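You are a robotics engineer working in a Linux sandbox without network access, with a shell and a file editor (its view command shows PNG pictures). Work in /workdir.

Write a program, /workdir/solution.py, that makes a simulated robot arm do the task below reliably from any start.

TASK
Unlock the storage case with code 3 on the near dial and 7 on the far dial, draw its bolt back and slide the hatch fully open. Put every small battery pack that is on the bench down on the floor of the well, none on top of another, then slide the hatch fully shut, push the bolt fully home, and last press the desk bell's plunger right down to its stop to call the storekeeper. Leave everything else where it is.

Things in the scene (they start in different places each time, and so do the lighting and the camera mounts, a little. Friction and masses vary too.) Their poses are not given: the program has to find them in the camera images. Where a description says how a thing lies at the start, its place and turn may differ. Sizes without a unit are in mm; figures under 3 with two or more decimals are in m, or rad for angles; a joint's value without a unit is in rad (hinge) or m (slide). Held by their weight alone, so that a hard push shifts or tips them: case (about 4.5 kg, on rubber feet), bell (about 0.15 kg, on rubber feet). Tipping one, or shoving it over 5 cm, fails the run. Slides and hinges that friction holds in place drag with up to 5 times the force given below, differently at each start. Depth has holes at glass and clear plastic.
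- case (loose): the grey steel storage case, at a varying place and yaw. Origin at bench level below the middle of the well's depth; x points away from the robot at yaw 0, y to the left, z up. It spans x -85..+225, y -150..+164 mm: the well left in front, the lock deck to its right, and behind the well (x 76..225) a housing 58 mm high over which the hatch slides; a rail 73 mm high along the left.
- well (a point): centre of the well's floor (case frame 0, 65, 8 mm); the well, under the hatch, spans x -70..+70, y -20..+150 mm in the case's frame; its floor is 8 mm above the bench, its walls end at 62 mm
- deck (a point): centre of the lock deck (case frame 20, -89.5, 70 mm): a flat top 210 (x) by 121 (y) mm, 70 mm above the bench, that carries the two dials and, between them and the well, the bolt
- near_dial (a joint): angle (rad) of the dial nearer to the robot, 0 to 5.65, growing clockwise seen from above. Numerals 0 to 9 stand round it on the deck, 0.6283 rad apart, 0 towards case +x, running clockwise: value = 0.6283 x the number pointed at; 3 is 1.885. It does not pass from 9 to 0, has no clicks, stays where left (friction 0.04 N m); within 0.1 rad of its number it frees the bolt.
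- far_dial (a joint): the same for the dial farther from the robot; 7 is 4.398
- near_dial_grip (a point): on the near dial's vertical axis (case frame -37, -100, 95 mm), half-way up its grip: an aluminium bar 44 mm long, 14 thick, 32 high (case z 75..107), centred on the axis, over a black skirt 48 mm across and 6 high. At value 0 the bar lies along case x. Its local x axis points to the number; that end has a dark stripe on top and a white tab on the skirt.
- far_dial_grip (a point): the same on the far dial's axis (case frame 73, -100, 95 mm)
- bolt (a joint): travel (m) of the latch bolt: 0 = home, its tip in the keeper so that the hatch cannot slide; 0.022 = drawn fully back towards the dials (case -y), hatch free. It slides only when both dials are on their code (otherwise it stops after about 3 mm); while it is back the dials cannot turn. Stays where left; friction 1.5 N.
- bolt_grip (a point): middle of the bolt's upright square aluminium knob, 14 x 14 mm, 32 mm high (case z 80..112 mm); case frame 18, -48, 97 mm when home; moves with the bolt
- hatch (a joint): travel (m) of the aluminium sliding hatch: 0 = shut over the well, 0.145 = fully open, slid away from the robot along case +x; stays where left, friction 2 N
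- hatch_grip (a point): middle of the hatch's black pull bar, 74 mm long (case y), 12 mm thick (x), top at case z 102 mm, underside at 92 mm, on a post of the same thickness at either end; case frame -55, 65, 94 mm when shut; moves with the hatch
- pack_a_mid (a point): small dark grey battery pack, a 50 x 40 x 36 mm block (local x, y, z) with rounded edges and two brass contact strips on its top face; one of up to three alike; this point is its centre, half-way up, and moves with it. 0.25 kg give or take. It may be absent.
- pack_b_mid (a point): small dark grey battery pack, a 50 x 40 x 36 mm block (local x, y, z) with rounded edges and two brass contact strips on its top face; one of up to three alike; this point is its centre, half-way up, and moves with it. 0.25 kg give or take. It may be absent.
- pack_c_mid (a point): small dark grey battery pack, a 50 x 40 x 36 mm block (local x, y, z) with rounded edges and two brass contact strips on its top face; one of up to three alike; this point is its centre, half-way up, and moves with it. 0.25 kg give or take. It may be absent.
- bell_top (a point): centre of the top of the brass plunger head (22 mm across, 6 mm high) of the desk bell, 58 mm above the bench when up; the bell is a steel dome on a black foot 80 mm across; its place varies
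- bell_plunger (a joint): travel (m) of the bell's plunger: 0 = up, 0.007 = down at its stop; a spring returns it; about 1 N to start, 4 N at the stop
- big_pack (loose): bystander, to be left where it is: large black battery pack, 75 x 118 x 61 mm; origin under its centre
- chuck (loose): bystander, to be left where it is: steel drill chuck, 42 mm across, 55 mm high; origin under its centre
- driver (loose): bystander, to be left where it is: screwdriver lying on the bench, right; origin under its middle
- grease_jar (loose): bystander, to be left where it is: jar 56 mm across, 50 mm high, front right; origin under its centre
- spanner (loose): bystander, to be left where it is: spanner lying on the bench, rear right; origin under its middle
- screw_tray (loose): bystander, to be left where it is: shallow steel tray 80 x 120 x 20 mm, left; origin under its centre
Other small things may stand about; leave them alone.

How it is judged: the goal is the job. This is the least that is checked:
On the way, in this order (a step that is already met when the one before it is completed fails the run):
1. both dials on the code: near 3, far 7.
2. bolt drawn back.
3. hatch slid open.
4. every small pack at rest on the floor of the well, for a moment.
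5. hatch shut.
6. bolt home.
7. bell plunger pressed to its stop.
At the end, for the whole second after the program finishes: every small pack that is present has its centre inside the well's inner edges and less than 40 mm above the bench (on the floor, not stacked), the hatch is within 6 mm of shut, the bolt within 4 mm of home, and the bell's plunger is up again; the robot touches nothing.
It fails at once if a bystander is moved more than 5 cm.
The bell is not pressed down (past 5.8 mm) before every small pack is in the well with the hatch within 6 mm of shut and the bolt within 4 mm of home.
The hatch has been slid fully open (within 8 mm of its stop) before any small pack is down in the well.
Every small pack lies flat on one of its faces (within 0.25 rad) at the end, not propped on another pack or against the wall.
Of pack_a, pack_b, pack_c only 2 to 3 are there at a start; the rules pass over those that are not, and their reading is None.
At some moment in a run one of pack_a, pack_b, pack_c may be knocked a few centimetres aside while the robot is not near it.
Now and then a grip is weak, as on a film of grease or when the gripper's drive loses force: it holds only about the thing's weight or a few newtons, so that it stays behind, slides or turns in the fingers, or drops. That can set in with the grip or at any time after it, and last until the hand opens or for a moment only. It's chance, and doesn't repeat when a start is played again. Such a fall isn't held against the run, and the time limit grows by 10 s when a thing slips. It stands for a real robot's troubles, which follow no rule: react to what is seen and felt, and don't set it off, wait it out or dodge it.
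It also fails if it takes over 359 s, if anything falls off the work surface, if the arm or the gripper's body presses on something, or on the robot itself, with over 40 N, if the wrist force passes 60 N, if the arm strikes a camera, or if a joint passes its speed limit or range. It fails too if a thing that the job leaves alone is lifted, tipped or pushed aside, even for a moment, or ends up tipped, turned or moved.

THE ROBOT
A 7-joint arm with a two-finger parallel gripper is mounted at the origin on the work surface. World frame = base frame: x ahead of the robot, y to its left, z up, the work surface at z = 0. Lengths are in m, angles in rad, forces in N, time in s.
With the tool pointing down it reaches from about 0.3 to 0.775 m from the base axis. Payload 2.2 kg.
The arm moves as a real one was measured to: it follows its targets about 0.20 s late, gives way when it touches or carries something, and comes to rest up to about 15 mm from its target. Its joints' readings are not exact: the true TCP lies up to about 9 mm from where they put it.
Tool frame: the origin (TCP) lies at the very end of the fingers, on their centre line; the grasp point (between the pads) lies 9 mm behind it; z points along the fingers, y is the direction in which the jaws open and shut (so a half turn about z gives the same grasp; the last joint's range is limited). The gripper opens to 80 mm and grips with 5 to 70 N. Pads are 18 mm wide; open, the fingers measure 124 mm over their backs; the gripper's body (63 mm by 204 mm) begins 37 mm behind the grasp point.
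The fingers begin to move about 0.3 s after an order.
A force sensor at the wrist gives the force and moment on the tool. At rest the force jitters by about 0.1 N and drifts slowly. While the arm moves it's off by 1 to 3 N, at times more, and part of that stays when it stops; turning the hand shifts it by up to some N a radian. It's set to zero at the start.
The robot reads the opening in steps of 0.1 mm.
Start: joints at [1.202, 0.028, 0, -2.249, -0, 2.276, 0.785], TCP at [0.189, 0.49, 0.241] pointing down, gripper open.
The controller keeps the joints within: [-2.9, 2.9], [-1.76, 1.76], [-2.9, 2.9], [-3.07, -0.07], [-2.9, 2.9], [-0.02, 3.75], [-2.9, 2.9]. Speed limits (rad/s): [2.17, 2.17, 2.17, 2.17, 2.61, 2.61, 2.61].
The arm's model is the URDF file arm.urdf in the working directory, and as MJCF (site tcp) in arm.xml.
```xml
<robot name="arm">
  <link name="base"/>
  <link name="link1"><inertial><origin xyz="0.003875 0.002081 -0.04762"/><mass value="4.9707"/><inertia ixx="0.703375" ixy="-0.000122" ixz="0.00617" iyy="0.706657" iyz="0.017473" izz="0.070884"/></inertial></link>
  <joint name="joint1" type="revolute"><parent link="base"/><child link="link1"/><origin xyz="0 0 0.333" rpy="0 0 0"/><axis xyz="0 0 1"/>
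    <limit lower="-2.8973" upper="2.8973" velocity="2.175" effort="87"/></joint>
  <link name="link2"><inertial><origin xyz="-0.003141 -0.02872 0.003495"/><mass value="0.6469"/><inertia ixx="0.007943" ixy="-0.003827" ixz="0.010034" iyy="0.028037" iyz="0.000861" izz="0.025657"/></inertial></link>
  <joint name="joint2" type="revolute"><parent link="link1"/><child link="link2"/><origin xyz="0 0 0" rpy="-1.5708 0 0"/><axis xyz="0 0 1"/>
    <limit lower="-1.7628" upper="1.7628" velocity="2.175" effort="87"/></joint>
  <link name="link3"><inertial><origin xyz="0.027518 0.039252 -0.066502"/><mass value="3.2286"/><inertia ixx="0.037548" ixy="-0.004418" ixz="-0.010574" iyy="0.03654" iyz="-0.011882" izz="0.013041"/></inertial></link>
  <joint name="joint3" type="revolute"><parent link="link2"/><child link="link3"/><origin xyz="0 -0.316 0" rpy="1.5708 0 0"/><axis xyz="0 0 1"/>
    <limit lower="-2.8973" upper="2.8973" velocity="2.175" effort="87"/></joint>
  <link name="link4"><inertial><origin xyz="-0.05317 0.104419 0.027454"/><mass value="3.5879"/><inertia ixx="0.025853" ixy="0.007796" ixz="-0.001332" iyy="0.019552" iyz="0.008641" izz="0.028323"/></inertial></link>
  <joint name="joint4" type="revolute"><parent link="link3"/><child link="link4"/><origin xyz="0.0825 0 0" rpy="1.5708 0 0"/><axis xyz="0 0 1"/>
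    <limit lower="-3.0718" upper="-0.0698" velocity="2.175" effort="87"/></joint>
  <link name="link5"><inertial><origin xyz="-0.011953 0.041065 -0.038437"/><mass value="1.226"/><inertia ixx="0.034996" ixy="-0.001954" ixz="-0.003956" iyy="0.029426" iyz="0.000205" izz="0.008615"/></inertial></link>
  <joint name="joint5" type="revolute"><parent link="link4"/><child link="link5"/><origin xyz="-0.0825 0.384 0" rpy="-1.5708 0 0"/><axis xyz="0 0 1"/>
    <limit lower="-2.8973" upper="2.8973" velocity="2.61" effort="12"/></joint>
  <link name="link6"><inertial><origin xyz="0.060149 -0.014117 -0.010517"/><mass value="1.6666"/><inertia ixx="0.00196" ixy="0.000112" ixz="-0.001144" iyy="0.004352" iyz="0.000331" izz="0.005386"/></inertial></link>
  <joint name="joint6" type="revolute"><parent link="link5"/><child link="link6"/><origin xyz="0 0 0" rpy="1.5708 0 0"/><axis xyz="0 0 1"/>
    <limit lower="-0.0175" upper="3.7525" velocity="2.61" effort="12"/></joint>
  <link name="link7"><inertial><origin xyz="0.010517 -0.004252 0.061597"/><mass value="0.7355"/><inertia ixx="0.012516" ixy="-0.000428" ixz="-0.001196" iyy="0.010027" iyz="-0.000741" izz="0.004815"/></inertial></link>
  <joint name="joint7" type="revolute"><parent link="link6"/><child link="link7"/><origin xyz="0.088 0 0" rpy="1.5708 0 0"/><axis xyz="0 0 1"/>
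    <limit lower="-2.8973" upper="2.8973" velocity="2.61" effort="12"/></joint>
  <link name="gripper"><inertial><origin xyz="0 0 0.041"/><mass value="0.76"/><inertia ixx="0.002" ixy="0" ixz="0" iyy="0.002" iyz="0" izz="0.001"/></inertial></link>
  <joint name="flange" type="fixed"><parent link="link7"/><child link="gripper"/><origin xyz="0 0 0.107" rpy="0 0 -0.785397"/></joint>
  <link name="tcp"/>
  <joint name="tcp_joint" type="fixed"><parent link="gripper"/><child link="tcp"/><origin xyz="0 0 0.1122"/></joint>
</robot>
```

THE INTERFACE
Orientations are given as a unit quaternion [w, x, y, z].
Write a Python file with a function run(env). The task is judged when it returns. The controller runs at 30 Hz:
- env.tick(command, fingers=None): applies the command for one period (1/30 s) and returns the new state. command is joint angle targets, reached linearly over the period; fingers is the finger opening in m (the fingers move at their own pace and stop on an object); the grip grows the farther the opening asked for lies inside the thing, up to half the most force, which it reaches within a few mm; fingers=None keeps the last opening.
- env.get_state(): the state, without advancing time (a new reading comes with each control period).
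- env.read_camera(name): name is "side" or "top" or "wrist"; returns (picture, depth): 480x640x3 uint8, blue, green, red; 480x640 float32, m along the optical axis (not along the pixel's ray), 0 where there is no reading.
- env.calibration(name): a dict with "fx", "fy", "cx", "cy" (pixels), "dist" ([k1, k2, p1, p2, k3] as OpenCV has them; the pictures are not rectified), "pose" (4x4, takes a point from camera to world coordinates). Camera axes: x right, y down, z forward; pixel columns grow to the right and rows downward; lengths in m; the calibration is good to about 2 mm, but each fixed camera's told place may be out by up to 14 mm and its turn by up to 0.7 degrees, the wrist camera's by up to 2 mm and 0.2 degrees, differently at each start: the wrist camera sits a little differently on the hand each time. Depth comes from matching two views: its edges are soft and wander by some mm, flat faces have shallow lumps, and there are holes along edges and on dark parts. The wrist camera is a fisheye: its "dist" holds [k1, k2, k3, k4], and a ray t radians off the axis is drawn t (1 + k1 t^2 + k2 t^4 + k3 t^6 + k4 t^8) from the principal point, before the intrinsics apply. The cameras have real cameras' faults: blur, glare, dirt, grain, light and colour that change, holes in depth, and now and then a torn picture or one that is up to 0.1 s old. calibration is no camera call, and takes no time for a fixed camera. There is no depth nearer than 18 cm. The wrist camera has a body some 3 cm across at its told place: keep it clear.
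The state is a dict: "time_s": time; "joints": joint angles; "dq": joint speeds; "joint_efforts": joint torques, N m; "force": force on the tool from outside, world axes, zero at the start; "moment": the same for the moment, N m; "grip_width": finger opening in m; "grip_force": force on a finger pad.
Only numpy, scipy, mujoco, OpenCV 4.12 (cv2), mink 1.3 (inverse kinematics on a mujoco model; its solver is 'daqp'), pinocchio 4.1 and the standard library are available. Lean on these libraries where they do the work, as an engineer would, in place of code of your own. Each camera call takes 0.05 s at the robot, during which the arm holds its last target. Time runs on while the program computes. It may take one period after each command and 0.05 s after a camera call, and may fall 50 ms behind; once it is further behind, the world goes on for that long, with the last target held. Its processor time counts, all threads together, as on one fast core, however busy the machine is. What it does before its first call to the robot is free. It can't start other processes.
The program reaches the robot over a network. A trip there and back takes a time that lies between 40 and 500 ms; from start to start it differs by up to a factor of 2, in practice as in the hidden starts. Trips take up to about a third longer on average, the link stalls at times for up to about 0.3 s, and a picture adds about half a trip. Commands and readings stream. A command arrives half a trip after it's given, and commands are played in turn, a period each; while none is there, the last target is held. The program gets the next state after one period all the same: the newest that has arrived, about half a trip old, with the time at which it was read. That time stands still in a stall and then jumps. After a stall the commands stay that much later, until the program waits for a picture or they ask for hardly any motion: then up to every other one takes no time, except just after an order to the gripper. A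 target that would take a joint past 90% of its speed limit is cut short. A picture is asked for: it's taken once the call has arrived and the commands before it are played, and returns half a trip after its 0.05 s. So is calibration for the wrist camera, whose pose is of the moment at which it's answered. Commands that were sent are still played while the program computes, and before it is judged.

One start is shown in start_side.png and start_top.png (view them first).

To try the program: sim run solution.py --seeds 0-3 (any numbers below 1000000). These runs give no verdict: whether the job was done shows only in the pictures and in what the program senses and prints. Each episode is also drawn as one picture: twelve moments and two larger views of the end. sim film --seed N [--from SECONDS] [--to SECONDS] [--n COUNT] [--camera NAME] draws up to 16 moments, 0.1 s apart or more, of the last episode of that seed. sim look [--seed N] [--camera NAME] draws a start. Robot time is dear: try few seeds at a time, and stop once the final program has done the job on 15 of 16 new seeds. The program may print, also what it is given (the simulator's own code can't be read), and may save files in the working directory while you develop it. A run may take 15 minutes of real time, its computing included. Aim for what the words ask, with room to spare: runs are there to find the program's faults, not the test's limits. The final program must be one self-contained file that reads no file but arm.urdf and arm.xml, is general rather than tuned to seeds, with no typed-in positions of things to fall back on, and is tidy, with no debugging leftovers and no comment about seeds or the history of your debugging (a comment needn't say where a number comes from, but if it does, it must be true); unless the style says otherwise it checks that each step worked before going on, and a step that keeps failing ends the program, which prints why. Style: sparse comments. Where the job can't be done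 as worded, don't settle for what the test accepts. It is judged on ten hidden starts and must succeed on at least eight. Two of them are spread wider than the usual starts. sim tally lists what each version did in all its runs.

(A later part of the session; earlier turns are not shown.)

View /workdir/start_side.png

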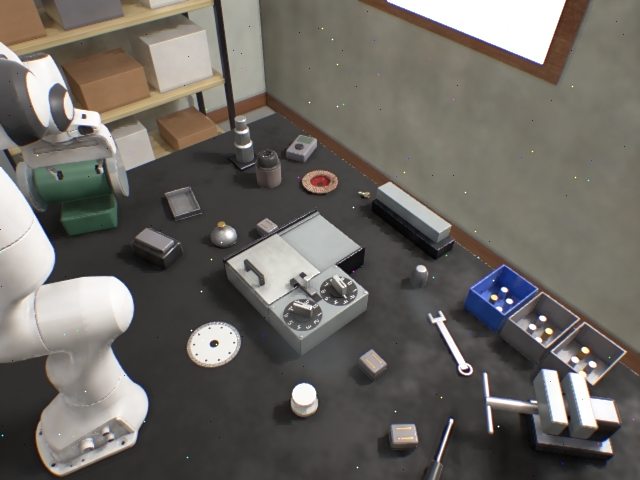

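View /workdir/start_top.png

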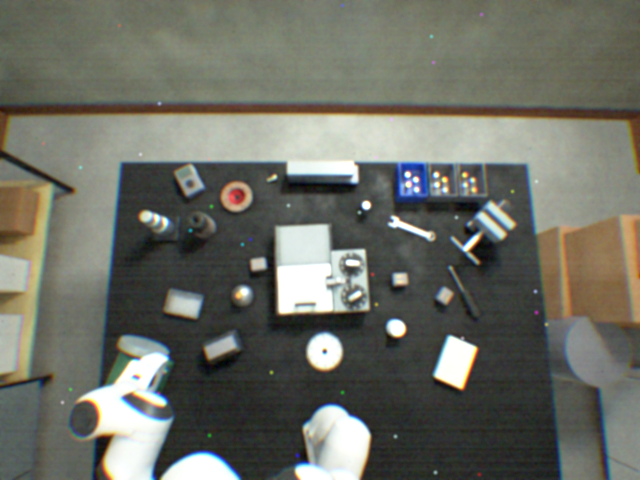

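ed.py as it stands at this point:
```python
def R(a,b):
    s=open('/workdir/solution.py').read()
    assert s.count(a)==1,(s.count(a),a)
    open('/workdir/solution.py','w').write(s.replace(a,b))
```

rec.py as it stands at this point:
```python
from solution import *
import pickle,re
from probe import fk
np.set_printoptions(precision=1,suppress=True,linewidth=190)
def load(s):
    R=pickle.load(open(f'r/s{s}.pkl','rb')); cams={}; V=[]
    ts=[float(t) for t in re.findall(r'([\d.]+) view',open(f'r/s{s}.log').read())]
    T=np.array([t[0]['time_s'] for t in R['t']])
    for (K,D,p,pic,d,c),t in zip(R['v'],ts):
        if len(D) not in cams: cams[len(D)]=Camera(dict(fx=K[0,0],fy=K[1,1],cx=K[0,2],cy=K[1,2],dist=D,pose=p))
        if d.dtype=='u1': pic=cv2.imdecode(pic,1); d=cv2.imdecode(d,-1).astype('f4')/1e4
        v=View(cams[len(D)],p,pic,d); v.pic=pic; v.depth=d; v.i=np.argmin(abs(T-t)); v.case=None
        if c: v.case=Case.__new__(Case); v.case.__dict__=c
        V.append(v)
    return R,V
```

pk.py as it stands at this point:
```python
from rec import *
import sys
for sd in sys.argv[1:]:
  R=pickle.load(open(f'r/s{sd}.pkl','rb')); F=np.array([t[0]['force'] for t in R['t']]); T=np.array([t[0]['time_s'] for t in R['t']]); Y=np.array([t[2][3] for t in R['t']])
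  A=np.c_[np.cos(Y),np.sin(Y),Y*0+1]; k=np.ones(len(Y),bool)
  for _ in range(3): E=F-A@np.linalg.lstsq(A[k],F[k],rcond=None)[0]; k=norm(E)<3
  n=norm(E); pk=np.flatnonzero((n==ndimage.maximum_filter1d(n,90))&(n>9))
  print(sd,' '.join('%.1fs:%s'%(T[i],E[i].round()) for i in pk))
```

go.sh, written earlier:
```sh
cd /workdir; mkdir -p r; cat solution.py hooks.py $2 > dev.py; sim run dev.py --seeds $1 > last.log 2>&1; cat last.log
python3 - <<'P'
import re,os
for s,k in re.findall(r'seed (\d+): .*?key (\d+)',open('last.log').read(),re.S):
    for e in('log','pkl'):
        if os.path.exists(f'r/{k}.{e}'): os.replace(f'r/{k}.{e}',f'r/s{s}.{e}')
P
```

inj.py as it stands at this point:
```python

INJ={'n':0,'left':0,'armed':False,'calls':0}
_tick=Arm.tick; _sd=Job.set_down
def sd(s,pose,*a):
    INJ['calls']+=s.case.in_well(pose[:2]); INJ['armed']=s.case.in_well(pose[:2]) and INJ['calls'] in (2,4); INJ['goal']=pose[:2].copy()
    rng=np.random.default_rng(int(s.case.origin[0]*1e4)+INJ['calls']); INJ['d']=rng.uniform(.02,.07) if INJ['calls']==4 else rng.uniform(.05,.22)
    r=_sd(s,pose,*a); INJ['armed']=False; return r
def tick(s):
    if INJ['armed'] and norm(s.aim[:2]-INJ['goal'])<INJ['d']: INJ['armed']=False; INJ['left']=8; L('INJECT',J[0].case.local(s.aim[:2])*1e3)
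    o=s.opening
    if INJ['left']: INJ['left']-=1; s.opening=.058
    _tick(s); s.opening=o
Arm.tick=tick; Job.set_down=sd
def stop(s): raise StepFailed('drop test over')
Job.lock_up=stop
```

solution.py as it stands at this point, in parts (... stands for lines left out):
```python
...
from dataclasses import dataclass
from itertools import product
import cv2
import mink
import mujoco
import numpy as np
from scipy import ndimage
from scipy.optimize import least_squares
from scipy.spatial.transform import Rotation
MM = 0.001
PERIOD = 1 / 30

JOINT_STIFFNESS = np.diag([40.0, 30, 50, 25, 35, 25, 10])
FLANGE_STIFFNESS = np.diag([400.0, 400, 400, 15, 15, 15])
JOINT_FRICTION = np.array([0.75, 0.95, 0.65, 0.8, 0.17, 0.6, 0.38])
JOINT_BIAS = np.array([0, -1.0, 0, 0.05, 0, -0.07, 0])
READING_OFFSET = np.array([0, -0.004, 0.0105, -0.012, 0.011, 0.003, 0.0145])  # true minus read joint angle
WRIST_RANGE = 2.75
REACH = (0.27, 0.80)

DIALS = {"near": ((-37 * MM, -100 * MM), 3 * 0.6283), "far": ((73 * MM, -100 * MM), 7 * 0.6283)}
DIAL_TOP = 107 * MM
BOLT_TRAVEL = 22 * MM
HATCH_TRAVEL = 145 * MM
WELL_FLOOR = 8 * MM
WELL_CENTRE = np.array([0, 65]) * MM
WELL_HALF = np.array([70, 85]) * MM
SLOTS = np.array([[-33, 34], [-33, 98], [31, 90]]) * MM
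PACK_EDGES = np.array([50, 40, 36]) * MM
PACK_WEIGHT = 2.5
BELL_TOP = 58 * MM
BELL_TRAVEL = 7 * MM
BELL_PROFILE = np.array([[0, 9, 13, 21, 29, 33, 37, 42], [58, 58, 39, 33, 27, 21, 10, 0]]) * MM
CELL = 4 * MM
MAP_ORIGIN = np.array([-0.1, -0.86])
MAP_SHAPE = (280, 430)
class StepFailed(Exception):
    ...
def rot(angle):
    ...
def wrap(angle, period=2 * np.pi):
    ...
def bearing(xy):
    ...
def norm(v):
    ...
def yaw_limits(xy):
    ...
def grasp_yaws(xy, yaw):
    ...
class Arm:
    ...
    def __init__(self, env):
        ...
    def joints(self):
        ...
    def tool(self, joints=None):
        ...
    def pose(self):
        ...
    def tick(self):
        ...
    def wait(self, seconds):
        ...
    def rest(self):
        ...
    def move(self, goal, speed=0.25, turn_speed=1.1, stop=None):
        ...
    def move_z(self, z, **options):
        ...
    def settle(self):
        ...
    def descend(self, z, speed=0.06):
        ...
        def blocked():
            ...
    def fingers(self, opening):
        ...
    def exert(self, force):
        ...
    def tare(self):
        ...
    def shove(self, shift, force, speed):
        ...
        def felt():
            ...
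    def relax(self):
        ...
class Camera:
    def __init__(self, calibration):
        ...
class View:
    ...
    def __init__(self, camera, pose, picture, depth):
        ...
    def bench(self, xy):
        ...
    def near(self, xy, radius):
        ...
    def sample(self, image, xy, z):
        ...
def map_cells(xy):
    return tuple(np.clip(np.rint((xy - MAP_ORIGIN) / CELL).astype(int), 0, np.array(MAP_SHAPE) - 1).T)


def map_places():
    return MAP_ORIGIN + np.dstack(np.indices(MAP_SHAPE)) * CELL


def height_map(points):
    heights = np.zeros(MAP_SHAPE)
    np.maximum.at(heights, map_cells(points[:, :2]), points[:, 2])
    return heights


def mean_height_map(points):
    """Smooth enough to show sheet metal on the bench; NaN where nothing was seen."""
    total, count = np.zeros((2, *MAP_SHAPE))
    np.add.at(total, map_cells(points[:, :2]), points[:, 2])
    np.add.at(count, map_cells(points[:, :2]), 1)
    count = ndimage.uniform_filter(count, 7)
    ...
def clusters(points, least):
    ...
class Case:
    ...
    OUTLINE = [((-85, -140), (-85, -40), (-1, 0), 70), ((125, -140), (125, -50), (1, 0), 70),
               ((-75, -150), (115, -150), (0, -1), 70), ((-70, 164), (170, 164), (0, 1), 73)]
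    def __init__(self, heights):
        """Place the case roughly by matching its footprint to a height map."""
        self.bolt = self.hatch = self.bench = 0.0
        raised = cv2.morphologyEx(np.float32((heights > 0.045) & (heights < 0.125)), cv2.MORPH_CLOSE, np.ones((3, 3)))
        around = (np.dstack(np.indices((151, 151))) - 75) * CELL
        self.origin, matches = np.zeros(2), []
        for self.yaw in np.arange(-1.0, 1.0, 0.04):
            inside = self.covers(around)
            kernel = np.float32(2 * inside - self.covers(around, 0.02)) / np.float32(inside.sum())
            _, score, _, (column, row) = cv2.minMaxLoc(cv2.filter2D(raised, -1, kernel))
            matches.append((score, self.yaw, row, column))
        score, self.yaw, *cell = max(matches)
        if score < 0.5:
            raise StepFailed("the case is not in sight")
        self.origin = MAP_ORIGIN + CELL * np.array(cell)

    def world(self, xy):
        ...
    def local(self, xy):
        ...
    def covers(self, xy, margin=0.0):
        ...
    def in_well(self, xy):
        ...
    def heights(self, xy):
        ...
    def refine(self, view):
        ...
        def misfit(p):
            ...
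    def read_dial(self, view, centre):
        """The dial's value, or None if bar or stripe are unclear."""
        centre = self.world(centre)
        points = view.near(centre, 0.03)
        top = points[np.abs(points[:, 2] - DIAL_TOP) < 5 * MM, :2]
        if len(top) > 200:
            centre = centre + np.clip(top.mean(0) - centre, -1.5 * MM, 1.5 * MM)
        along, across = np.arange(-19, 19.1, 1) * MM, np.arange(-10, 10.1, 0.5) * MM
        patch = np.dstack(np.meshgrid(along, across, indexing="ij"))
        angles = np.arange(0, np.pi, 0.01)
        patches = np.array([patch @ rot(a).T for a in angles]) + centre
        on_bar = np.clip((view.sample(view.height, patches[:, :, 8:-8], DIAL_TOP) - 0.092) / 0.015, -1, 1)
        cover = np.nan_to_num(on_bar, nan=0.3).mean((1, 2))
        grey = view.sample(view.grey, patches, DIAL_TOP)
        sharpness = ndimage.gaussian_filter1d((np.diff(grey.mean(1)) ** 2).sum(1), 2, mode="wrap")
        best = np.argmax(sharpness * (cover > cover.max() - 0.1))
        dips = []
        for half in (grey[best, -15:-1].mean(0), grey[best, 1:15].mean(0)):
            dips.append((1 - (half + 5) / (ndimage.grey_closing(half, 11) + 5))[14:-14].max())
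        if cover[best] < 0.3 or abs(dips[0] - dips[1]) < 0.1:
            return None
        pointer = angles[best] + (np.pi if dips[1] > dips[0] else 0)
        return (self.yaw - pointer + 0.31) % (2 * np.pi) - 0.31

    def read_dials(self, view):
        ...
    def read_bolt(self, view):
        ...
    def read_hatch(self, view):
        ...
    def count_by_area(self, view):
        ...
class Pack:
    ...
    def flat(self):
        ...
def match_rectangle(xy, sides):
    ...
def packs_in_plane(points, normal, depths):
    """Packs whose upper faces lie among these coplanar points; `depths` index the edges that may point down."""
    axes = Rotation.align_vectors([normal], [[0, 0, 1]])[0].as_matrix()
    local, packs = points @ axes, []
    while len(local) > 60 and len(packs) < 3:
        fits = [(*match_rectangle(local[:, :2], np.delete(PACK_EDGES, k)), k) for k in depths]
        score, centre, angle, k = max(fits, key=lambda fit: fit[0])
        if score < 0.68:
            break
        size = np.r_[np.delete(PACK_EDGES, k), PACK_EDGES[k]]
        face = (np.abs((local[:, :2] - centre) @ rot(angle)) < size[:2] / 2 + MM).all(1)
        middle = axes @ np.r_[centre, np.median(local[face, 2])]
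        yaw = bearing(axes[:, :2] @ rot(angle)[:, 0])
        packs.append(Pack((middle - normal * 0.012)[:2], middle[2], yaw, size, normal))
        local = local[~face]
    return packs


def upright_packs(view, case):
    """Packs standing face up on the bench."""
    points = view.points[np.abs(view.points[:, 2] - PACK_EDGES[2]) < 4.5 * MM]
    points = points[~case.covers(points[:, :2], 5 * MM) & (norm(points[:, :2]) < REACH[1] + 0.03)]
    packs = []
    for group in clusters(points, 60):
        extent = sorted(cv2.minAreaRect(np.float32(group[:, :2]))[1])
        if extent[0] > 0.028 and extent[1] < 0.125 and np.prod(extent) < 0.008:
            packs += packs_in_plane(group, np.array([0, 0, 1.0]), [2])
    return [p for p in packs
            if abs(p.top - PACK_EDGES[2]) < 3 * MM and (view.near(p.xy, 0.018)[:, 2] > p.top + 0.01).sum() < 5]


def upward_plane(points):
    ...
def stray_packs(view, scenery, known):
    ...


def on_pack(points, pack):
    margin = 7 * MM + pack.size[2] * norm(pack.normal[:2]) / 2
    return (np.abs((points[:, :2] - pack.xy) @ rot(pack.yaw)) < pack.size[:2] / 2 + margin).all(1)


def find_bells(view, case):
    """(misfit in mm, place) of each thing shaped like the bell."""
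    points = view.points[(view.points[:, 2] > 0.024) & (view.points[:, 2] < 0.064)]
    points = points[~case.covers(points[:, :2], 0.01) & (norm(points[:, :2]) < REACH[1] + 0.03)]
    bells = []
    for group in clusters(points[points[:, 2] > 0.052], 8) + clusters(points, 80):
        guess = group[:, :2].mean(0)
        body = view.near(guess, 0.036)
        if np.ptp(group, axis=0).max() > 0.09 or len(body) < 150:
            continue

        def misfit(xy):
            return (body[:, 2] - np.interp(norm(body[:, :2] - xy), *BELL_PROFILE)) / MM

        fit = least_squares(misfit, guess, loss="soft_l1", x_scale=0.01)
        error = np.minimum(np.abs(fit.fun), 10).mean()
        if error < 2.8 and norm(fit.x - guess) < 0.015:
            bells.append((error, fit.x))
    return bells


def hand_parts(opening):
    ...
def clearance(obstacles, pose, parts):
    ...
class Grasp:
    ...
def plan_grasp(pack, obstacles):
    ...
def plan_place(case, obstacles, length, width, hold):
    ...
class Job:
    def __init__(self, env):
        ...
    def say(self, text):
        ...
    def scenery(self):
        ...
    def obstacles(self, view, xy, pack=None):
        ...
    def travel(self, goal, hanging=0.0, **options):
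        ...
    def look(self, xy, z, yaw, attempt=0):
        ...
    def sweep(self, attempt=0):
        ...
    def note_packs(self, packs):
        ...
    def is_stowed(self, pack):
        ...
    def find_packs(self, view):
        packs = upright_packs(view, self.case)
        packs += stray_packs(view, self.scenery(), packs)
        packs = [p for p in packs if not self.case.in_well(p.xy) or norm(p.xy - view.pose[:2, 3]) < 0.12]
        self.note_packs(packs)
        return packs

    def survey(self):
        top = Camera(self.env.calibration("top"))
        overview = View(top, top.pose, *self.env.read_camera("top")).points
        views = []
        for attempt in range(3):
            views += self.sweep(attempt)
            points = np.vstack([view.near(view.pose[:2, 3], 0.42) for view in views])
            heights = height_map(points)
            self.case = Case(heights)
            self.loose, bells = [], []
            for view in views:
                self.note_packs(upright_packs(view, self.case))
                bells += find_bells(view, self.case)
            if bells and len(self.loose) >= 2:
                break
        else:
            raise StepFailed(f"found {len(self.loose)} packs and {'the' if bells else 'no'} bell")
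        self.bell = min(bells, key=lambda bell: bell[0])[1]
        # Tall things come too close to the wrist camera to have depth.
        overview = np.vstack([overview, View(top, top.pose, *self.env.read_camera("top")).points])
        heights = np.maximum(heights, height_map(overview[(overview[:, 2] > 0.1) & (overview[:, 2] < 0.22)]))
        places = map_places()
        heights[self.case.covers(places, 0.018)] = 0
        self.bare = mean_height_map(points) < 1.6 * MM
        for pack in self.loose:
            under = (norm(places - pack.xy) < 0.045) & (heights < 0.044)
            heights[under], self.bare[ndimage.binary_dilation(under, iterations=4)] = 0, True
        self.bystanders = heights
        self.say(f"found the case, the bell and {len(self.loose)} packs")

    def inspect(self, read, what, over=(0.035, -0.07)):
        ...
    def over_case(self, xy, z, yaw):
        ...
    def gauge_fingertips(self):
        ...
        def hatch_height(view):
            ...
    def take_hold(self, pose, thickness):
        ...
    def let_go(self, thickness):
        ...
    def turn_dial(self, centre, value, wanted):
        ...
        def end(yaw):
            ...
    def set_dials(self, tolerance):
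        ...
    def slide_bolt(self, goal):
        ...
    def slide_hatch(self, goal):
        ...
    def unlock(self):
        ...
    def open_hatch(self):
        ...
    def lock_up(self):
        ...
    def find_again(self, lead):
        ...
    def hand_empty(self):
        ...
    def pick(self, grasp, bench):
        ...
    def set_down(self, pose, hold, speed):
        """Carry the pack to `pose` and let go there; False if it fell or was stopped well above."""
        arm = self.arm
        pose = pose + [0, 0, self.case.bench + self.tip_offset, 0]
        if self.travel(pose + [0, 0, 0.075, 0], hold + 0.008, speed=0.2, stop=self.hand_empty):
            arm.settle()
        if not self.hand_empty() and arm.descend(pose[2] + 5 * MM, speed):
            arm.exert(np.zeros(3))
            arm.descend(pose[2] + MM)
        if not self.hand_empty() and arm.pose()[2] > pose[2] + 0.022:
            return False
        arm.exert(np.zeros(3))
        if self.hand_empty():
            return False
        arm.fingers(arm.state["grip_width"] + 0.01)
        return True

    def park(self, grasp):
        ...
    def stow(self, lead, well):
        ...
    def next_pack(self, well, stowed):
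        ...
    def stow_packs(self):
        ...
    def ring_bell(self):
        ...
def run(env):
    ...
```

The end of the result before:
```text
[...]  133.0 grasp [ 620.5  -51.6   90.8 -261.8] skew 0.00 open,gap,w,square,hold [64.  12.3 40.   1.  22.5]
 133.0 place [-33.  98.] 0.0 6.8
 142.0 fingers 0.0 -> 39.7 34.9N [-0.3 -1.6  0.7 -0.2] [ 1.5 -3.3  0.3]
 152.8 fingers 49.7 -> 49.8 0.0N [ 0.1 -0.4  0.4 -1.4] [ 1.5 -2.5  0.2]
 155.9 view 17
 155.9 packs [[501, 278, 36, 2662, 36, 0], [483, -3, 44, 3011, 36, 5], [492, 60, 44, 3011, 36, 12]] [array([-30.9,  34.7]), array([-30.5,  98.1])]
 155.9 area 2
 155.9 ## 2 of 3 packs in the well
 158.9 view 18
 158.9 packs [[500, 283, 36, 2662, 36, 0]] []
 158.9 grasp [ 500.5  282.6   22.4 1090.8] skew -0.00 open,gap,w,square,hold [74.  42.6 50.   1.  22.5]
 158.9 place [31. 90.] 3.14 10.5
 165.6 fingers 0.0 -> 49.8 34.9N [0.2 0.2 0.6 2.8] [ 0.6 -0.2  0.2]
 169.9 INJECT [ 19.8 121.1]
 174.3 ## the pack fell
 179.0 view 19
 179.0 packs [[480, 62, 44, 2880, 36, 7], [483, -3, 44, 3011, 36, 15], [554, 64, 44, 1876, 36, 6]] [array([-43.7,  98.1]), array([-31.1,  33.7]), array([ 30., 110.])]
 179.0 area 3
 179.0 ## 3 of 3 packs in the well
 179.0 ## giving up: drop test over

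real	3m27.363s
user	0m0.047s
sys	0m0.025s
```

```bash
cd /workdir; python3 - <<'E'
from ed import R
R("hold + 0.008, speed=0.2,","hold + 0.008, speed=0.15,")
R("REACH = (0.27,","REACH = (0.29,")
E
cat > inj.py <<'E'

INJ={'left':0,'calls':0,'holds':0,'at':-1}
_tick=Arm.tick; _sd=Job.set_down; _th=Job.take_hold
def sd(s,pose,hold,sp):
    if s.case.in_well(pose[:2]):
        INJ['calls']+=1
        if INJ['calls']==1: INJ['first']=s.case.local(pose[:2])
        if INJ['calls']==2:
            rng=np.random.default_rng(int(s.case.origin[0]*1e4)); d=WELL_CENTRE-INJ['first']
            xy=INJ['first']+rot(rng.uniform(-1,1))@d/norm(d)*rng.uniform(.02,.034); L('INJECT',xy*1e3)
            s.travel(np.r_[s.case.world(xy),.075+s.case.bench+s.tip_offset,s.case.yaw],hold,speed=.15); s.arm.rest(); s.arm.fingers(.07); s.arm.exert(np.zeros(3)); return True
    return _sd(s,pose,hold,sp)
def th(s,*a):
    r=_th(s,*a); INJ['holds']+=1
    if INJ['holds']==INJ.setdefault('which',1+int(s.case.origin[0]*1e4)%4): INJ['at']=14; L('WEAK')
    return r
def tick(s):
    INJ['at']-=1
    if INJ['at']==0: INJ['left']=1
    o=s.opening
    if o>0: INJ['left']=0
    if INJ['left']: s.opening=.03
    _tick(s); s.opening=o
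Arm.tick=tick; Job.set_down=sd; Job.take_hold=th
def stop(s): raise StepFailed('drop test over')
Job.lock_up=stop
E
cat > mg.py <<'E'
import sys
src=open('solution.py').read().replace("        if cover[best] < 0.3","        M['dip'].append(round(abs(dips[0]-dips[1]),2)); M['cover'].append(round(cover[best],2))\n        if cover[best] < 0.3").replace("        if score < 0.68:","        M['score'].append(round(score,2))\n        if score < 0.68:").replace("        if error < 2.8","        M['bell'].append(round(error,1))\n        if error < 2.8").replace("        if score < 0.5:","        M['case'].append(round(score,2))\n        if score < 0.5:")
import collections; from rec import load
G={'__name__':'__main__'}; exec(src,G); import numpy as np
for s in sys.argv[1:]:
    M=G['M']=collections.defaultdict(list); R,V=load(s); c=G['Case'](G['height_map'](np.vstack([v.near(v.pose[:2,3],.42) for v in V[1:5]])))
    for v in V[1:5]: G['upright_packs'](v,c); G['find_bells'](v,c)
    for v in V[7:9]: c.refine(v); c.read_dials(v)
    print(s,' | '.join(k+' '+' '.join(map(str,sorted(set(v)) if k=='bell' else sorted(v))) for k,v in M.items()))
E
python3 mg.py $(seq 4 15)
time bash go.sh 16-19 inj.py; python3 pk.py 16 17 18 19; for s in 16 17 18 19; do echo == $s; sed -n '/INJECT/,$p' r/s$s.log | grep -v -e settle -e ' case ' -e 'descend True'|head -70; done
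```

```text
4 case 0.91 | score 0.52 0.6 0.61 0.74 0.74 0.76 0.83 0.84 0.84 | bell 1.6 1.7 2.5 2.6 3.9 5.0 5.1 5.3 5.4 5.5 6.4 7.0 7.1 8.5 8.6 9.4 | dip 0.44 0.48 0.75 0.75 | cover 0.91 0.92 0.93 0.94
5 case 0.96 | score 0.09 0.51 0.58 0.6 0.65 0.79 0.83 0.86 0.87 | bell 1.9 2.0 3.3 5.1 5.2 5.3 5.4 5.7 5.8 5.9 6.1 6.2 6.9 7.1 7.2 7.6 7.7 8.6 8.8 9.0 | dip 0.84 0.84 0.84 0.88 | cover 0.89 0.91 0.92 0.93
6 case 0.81 | score 0.12 0.58 0.6 0.62 0.76 0.84 0.85 0.86 | bell 1.8 1.9 2.1 2.2 3.0 3.3 4.9 5.2 5.3 5.4 5.5 5.7 5.8 6.1 6.3 7.0 7.1 7.2 9.0 | dip 0.63 0.68 0.71 0.72 | cover 0.93 0.95 0.95 0.95
7 case 0.96 | score 0.54 0.61 0.62 0.72 0.78 0.83 0.85 0.86 0.88 | bell 1.2 1.3 2.3 4.8 5.2 5.3 5.4 5.5 5.6 5.7 5.9 6.4 6.5 6.6 7.0 7.1 8.1 8.2 9.3 | dip 0.84 0.84 0.86 0.91 | cover 0.91 0.91 0.91 0.93
8 case 0.9 | score 0.48 0.54 0.62 0.69 0.82 0.86 0.89 | bell 1.5 1.6 2.1 2.2 4.9 5.0 5.5 5.6 5.7 5.9 6.1 6.2 6.7 6.9 7.1 7.3 8.1 8.5 8.9 9.0 | dip 0.62 0.68 0.81 0.82 | cover 0.9 0.91 0.92 0.93
9 case 0.86 | score 0.11 0.47 0.6 0.67 0.76 0.83 0.84 0.87 | bell 1.0 2.3 2.6 5.1 5.2 5.3 5.5 5.6 5.7 5.8 6.3 6.5 6.9 7.1 7.2 7.3 8.7 8.8 9.2 | dip 0.62 0.7 0.71 0.74 | cover 0.9 0.93 0.93 0.94
10 case 0.88 | score 0.1 0.57 0.62 0.64 0.66 0.84 0.85 0.85 0.88 | bell 1.6 2.1 2.2 2.3 5.1 5.5 5.6 5.8 6.0 6.2 6.4 6.6 6.8 7.2 7.3 9.0 9.1 9.3 | dip 0.74 0.76 0.79 0.79 | cover 0.91 0.92 0.94 0.95
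11 case 0.89 | score 0.42 0.49 0.58 0.66 0.7 0.81 0.82 0.84 0.85 0.88 0.89 | bell 1.7 2.3 2.5 4.9 5.2 5.3 5.4 5.5 5.7 6.0 6.1 6.2 6.7 6.9 7.0 7.2 7.3 7.9 8.2 8.4 9.2 | dip 0.42 0.49 0.76 0.79 | cover 0.94 0.94 0.95 0.95
12 case 0.86 | score 0.07 0.46 0.56 0.58 0.64 0.7 0.82 0.85 0.85 0.86 0.87 | bell 1.4 1.7 1.8 2.6 2.8 4.7 5.2 5.3 5.4 5.5 5.8 6.2 6.5 7.0 7.2 8.9 9.0 | dip 0.86 0.89 0.9 0.91 | cover 0.88 0.88 0.9 0.93
13 case 0.94 | score 0.12 0.52 0.53 0.62 0.76 0.77 0.85 0.85 | bell 1.5 2.6 2.8 4.4 5.1 5.3 5.5 5.7 6.0 6.3 6.4 6.5 6.8 7.1 7.2 8.6 8.7 9.3 | dip 0.84 0.84 0.85 0.89 | cover 0.89 0.91 0.92 0.93
14 case 0.72 | score 0.09 0.5 0.6 0.65 0.67 0.76 0.84 0.84 0.85 | bell 1.1 2.6 3.0 5.0 5.2 5.4 5.6 5.7 6.0 6.3 6.4 6.5 6.8 6.9 7.0 8.2 8.3 9.0 | dip 0.69 0.75 0.78 0.79 | cover 0.91 0.94 0.95 0.95
15 case 0.95 | score 0.09 0.49 0.57 0.59 0.64 0.77 0.8 0.83 0.86 0.86 0.86 | bell 1.1 2.5 2.6 4.8 5.0 5.2 5.4 5.6 5.8 6.0 6.1 6.5 7.1 7.7 8.2 8.5 9.5 | dip 0.51 0.53 0.63 0.69 | cover 0.9 0.91 0.93 0.93
seed 16: ran (145.67 s, 2.48 s of it while the program computed)
  peaks (forces smoothed over 0.04 s; joint_speed as a share of its limit): {'wrist_N': 16.17, 'joint_speed': 0.61}
  printed:
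    key 3447987
      11.2 s  found the case, the bell and 2 packs
      24.9 s  dials read near 4.93, far 3.32
      50.7 s  dials read near 3.00, far 5.98
      64.3 s  dials read near 2.99, far 7.00
      78.7 s  bolt at 22.0 mm after 12.0 N
      95.2 s  hatch at 143.4 mm after 16.5 N
      97.1 s  0 of 2 packs in the well
     124.3 s  1 of 2 packs in the well
     143.9 s  2 of 2 packs in the well
     143.9 s  giving up: drop test over
seed 17: ran (188.93 s, 4.3 s of it while the program computed)
  peaks (forces smoothed over 0.04 s; joint_speed as a share of its limit): {'wrist_N': 14.55, 'joint_speed': 0.63}
  printed:
    key 3731674
      10.8 s  found the case, the bell and 3 packs
      23.3 s  dials read near 5.99, far 5.29
      49.6 s  dials read near 4.05, far 7.01
      62.9 s  dials read near 3.02, far 7.01
      76.7 s  bolt at 22.0 mm after 11.8 N
      92.7 s  hatch at 143.1 mm after 14.5 N
      94.5 s  0 of 3 packs in the well
     121.5 s  1 of 3 packs in the well
     141.3 s  0 of 3 packs in the well
     162.8 s  2 of 3 packs in the well
     187.1 s  3 of 3 packs in the well
     187.1 s  giving up: drop test over
seed 18: ran (166.47 s, 3.88 s of it while the program computed)
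  peaks (forces smoothed over 0.04 s; joint_speed as a share of its limit): {'wrist_N': 14.56, 'joint_speed': 0.63}
  printed:
    key 3626262
      10.2 s  found the case, the bell and 3 packs
      22.7 s  dials read near 4.48, far 5.29
      45.8 s  dials read near 3.02, far 5.99
      58.7 s  dials read near 3.02, far 7.00
      71.9 s  bolt at 22.0 mm after 13.3 N
      89.0 s  hatch at 144.0 mm after 14.7 N
      90.6 s  0 of 3 packs in the well
     116.7 s  1 of 3 packs in the well
     137.1 s  2 of 3 packs in the well
     164.6 s  3 of 3 packs in the well
     164.6 s  giving up: drop test over
seed 19: ran (126.54 s, 2.82 s of it while the program computed)
  peaks (forces smoothed over 0.04 s; joint_speed as a share of its limit): {'wrist_N': 12.24, 'joint_speed': 0.61}
  printed:
    key 3773115
      10.4 s  found the case, the bell and 2 packs
      21.6 s  dials read near 7.06, far 3.89
      48.1 s  dials read near 3.03, far 7.00
      61.6 s  bolt at 22.0 mm after 11.6 N
      77.1 s  hatch at 143.9 mm after 11.1 N
      78.8 s  0 of 2 packs in the well
     102.5 s  1 of 2 packs in the well
     124.8 s  2 of 2 packs in the well
     124.8 s  giving up: drop test over
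seed 16 drawn, picture: /workdir/pics/film_65_16.png
seed 17 drawn, picture: /workdir/pics/film_65_17.png
seed 18 drawn, picture: /workdir/pics/film_65_18.png
seed 19 drawn, picture: /workdir/pics/film_65_19.png
4 run
16 35.2s:[-8.  1.  8.] 74.4s:[ 1. 12. -1.] 84.1s:[-6. -0.  7.] 90.0s:[-16.   1.   3.]
17 32.9s:[-7.  7.  9.] 43.4s:[-9.  1.  9.] 55.3s:[-11.   9.  15.] 70.5s:[ 1. 13.  1.] 72.7s:[ 0. 12.  0.] 87.8s:[-15.   0.   2.]
18 51.6s:[-3. -8.  5.] 67.9s:[ 1. 13. -0.] 84.3s:[-14.   2.   1.]
19 28.4s:[-10.   2.  13.] 30.6s:[-8.  1.  8.] 41.8s:[-8. -1.  7.] 52.9s:[-2. -9.  3.] 57.5s:[ 1. 12.  0.] 72.6s:[-11.   2.   1.]
== 16
 135.9 INJECT [-7.2 47.9]
 140.8 fingers 70.0 -> 70.0 0.0N [ 3.8 -0.4  0.7  0.9] [-4.3  2.1  0.2]
 143.9 view 16
 143.9 packs [[505, 40, 44, 3054, 36, 8], [583, 54, 58, 1702, 50, 10]] [array([-34.6,  33.2]), array([42.7, 51. ])]
 143.9 area 1
 143.9 ## 2 of 2 packs in the well
 143.9 ## giving up: drop test over
== 17
 132.9 INJECT [23.8 69.3]
 138.2 fingers 70.0 -> 70.0 0.0N [ 4.2 -0.9 -0.1  0.5] [ 2.6 -1.1  0.1]
 141.3 view 16
 141.3 packs [[506, 26, 80, 0, 36, 4]] [array([23.7, 67.7])]
 141.3 area 0
 141.3 ## 0 of 3 packs in the well
 143.4 view 17
 143.4 packs [[506, 25, 80, 0, 36, 8]] [array([24.2, 67.5])]
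 143.4 grasp [506.3  25.4  66.3  -0. ] skew 0.00 open,gap,w,square,hold [64.  30.4 40.   1.  22.5]
 143.4 place [-33.  34.] 0.0 9.1
 149.8 fingers 0.0 -> 39.7 34.9N [ 0.3  0.2 -0.   1.1] [ 2.1 -0.9  0.1]
 159.9 fingers 49.7 -> 49.8 0.0N [ 0.6 -0.1  0.2 -0.6] [ 2.5 -1.   0.1]
 162.8 view 18
 162.8 packs [[447, -6, 44, 0, 36, 5], [516, 46, 44, 1527, 36, 4]] [array([-33.5,  33.5]), array([32.7, 87.8])]
 162.8 area 2
 162.8 ## 2 of 3 packs in the well
 165.8 view 19
 165.8 packs [[341, -327, 36, 742, 36, 0]] []
 165.8 grasp [ 341.5 -327.4   22.4 -829. ] skew 0.00 open,gap,w,square,hold [74.  36.9 50.   1.  22.5]
 165.8 place [-33.  98.] 0.0 3.7
 171.9 fingers 0.0 -> 49.8 35.0N [0.8 0.6 0.4 0.9] [ 2.6 -2.5  0.4]
 184.2 fingers 59.8 -> 59.8 0.6N [ 0.  -1.4 -0.1 -2. ] [ 2.2 -1.4 -0.4]
 187.1 view 20
 187.1 packs [[448, -7, 44, 3098, 36, 12], [452, 57, 44, 1484, 36, 14], [516, 46, 44, 1571, 36, 13]] [array([-33.3,  32.3]), array([-32.5,  96.7]), array([32.1, 89. ])]
 187.1 area 3
 187.1 ## 3 of 3 packs in the well
 187.1 ## giving up: drop test over
== 18
 128.0 INJECT [-28.4  62. ]
 134.3 fingers 70.0 -> 70.0 0.0N [ 3.7  3.1 -0.4  1.2] [3.1 1.1 0.1]
 137.1 view 16
 137.1 packs [[522, 67, 44, 3011, 36, 10], [536, 137, 48, 2967, 40, 18]] [array([-29.9,  34.4]), array([-24.4, 105.4])]
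 137.1 area 1
 137.1 ## 2 of 3 packs in the well
 137.1 place [31. 90.] 3.14 6.2
 139.8 view 17
 139.8 packs [[379, 226, 36, 3011, 36, 0]] []
 139.8 grasp [ 379.   225.5   22.6 -130.9] skew 0.00 open,gap,w,square,hold [64.  10.8 40.   1.  22.5]
 139.8 place [31. 90.] 3.14 6.2
 145.9 fingers 0.0 -> 39.7 35.0N [0.3 0.3 0.3 1.4] [2.8 1.2 0.4]
 159.9 fingers 49.7 -> 49.8 0.0N [-1.2  0.   0.1  1.7] [ 1.8 -4.1  0. ]
 164.6 view 18
 164.6 packs [[522, 66, 44, 3011, 36, 14], [535, 136, 48, 2923, 40, 9], [585, 112, 44, 3054, 36, 5]] [array([-30.2,  32.6]), array([-26. , 103.6]), array([26.4, 86.8])]
 164.6 area 2
 164.6 ## 3 of 3 packs in the well
 164.6 ## giving up: drop test over
== 19
 115.7 INJECT [-6.6 31.5]
 121.8 fingers 70.0 -> 70.0 0.0N [ 4.5 -0.5 -0.8 -2.2] [ 0.6 -1.5 -0.3]
 124.8 view 15
 124.8 packs [[493, 68, 44, 2967, 36, 8], [542, 57, 58, 1440, 50, 16]] [array([-34.6,  33.2]), array([15.9, 29.4])]
 124.8 area 1
 124.8 ## 2 of 2 packs in the well
 124.8 ## giving up: drop test over

real	3m36.550s
user	0m0.051s
sys	0m0.020s
```

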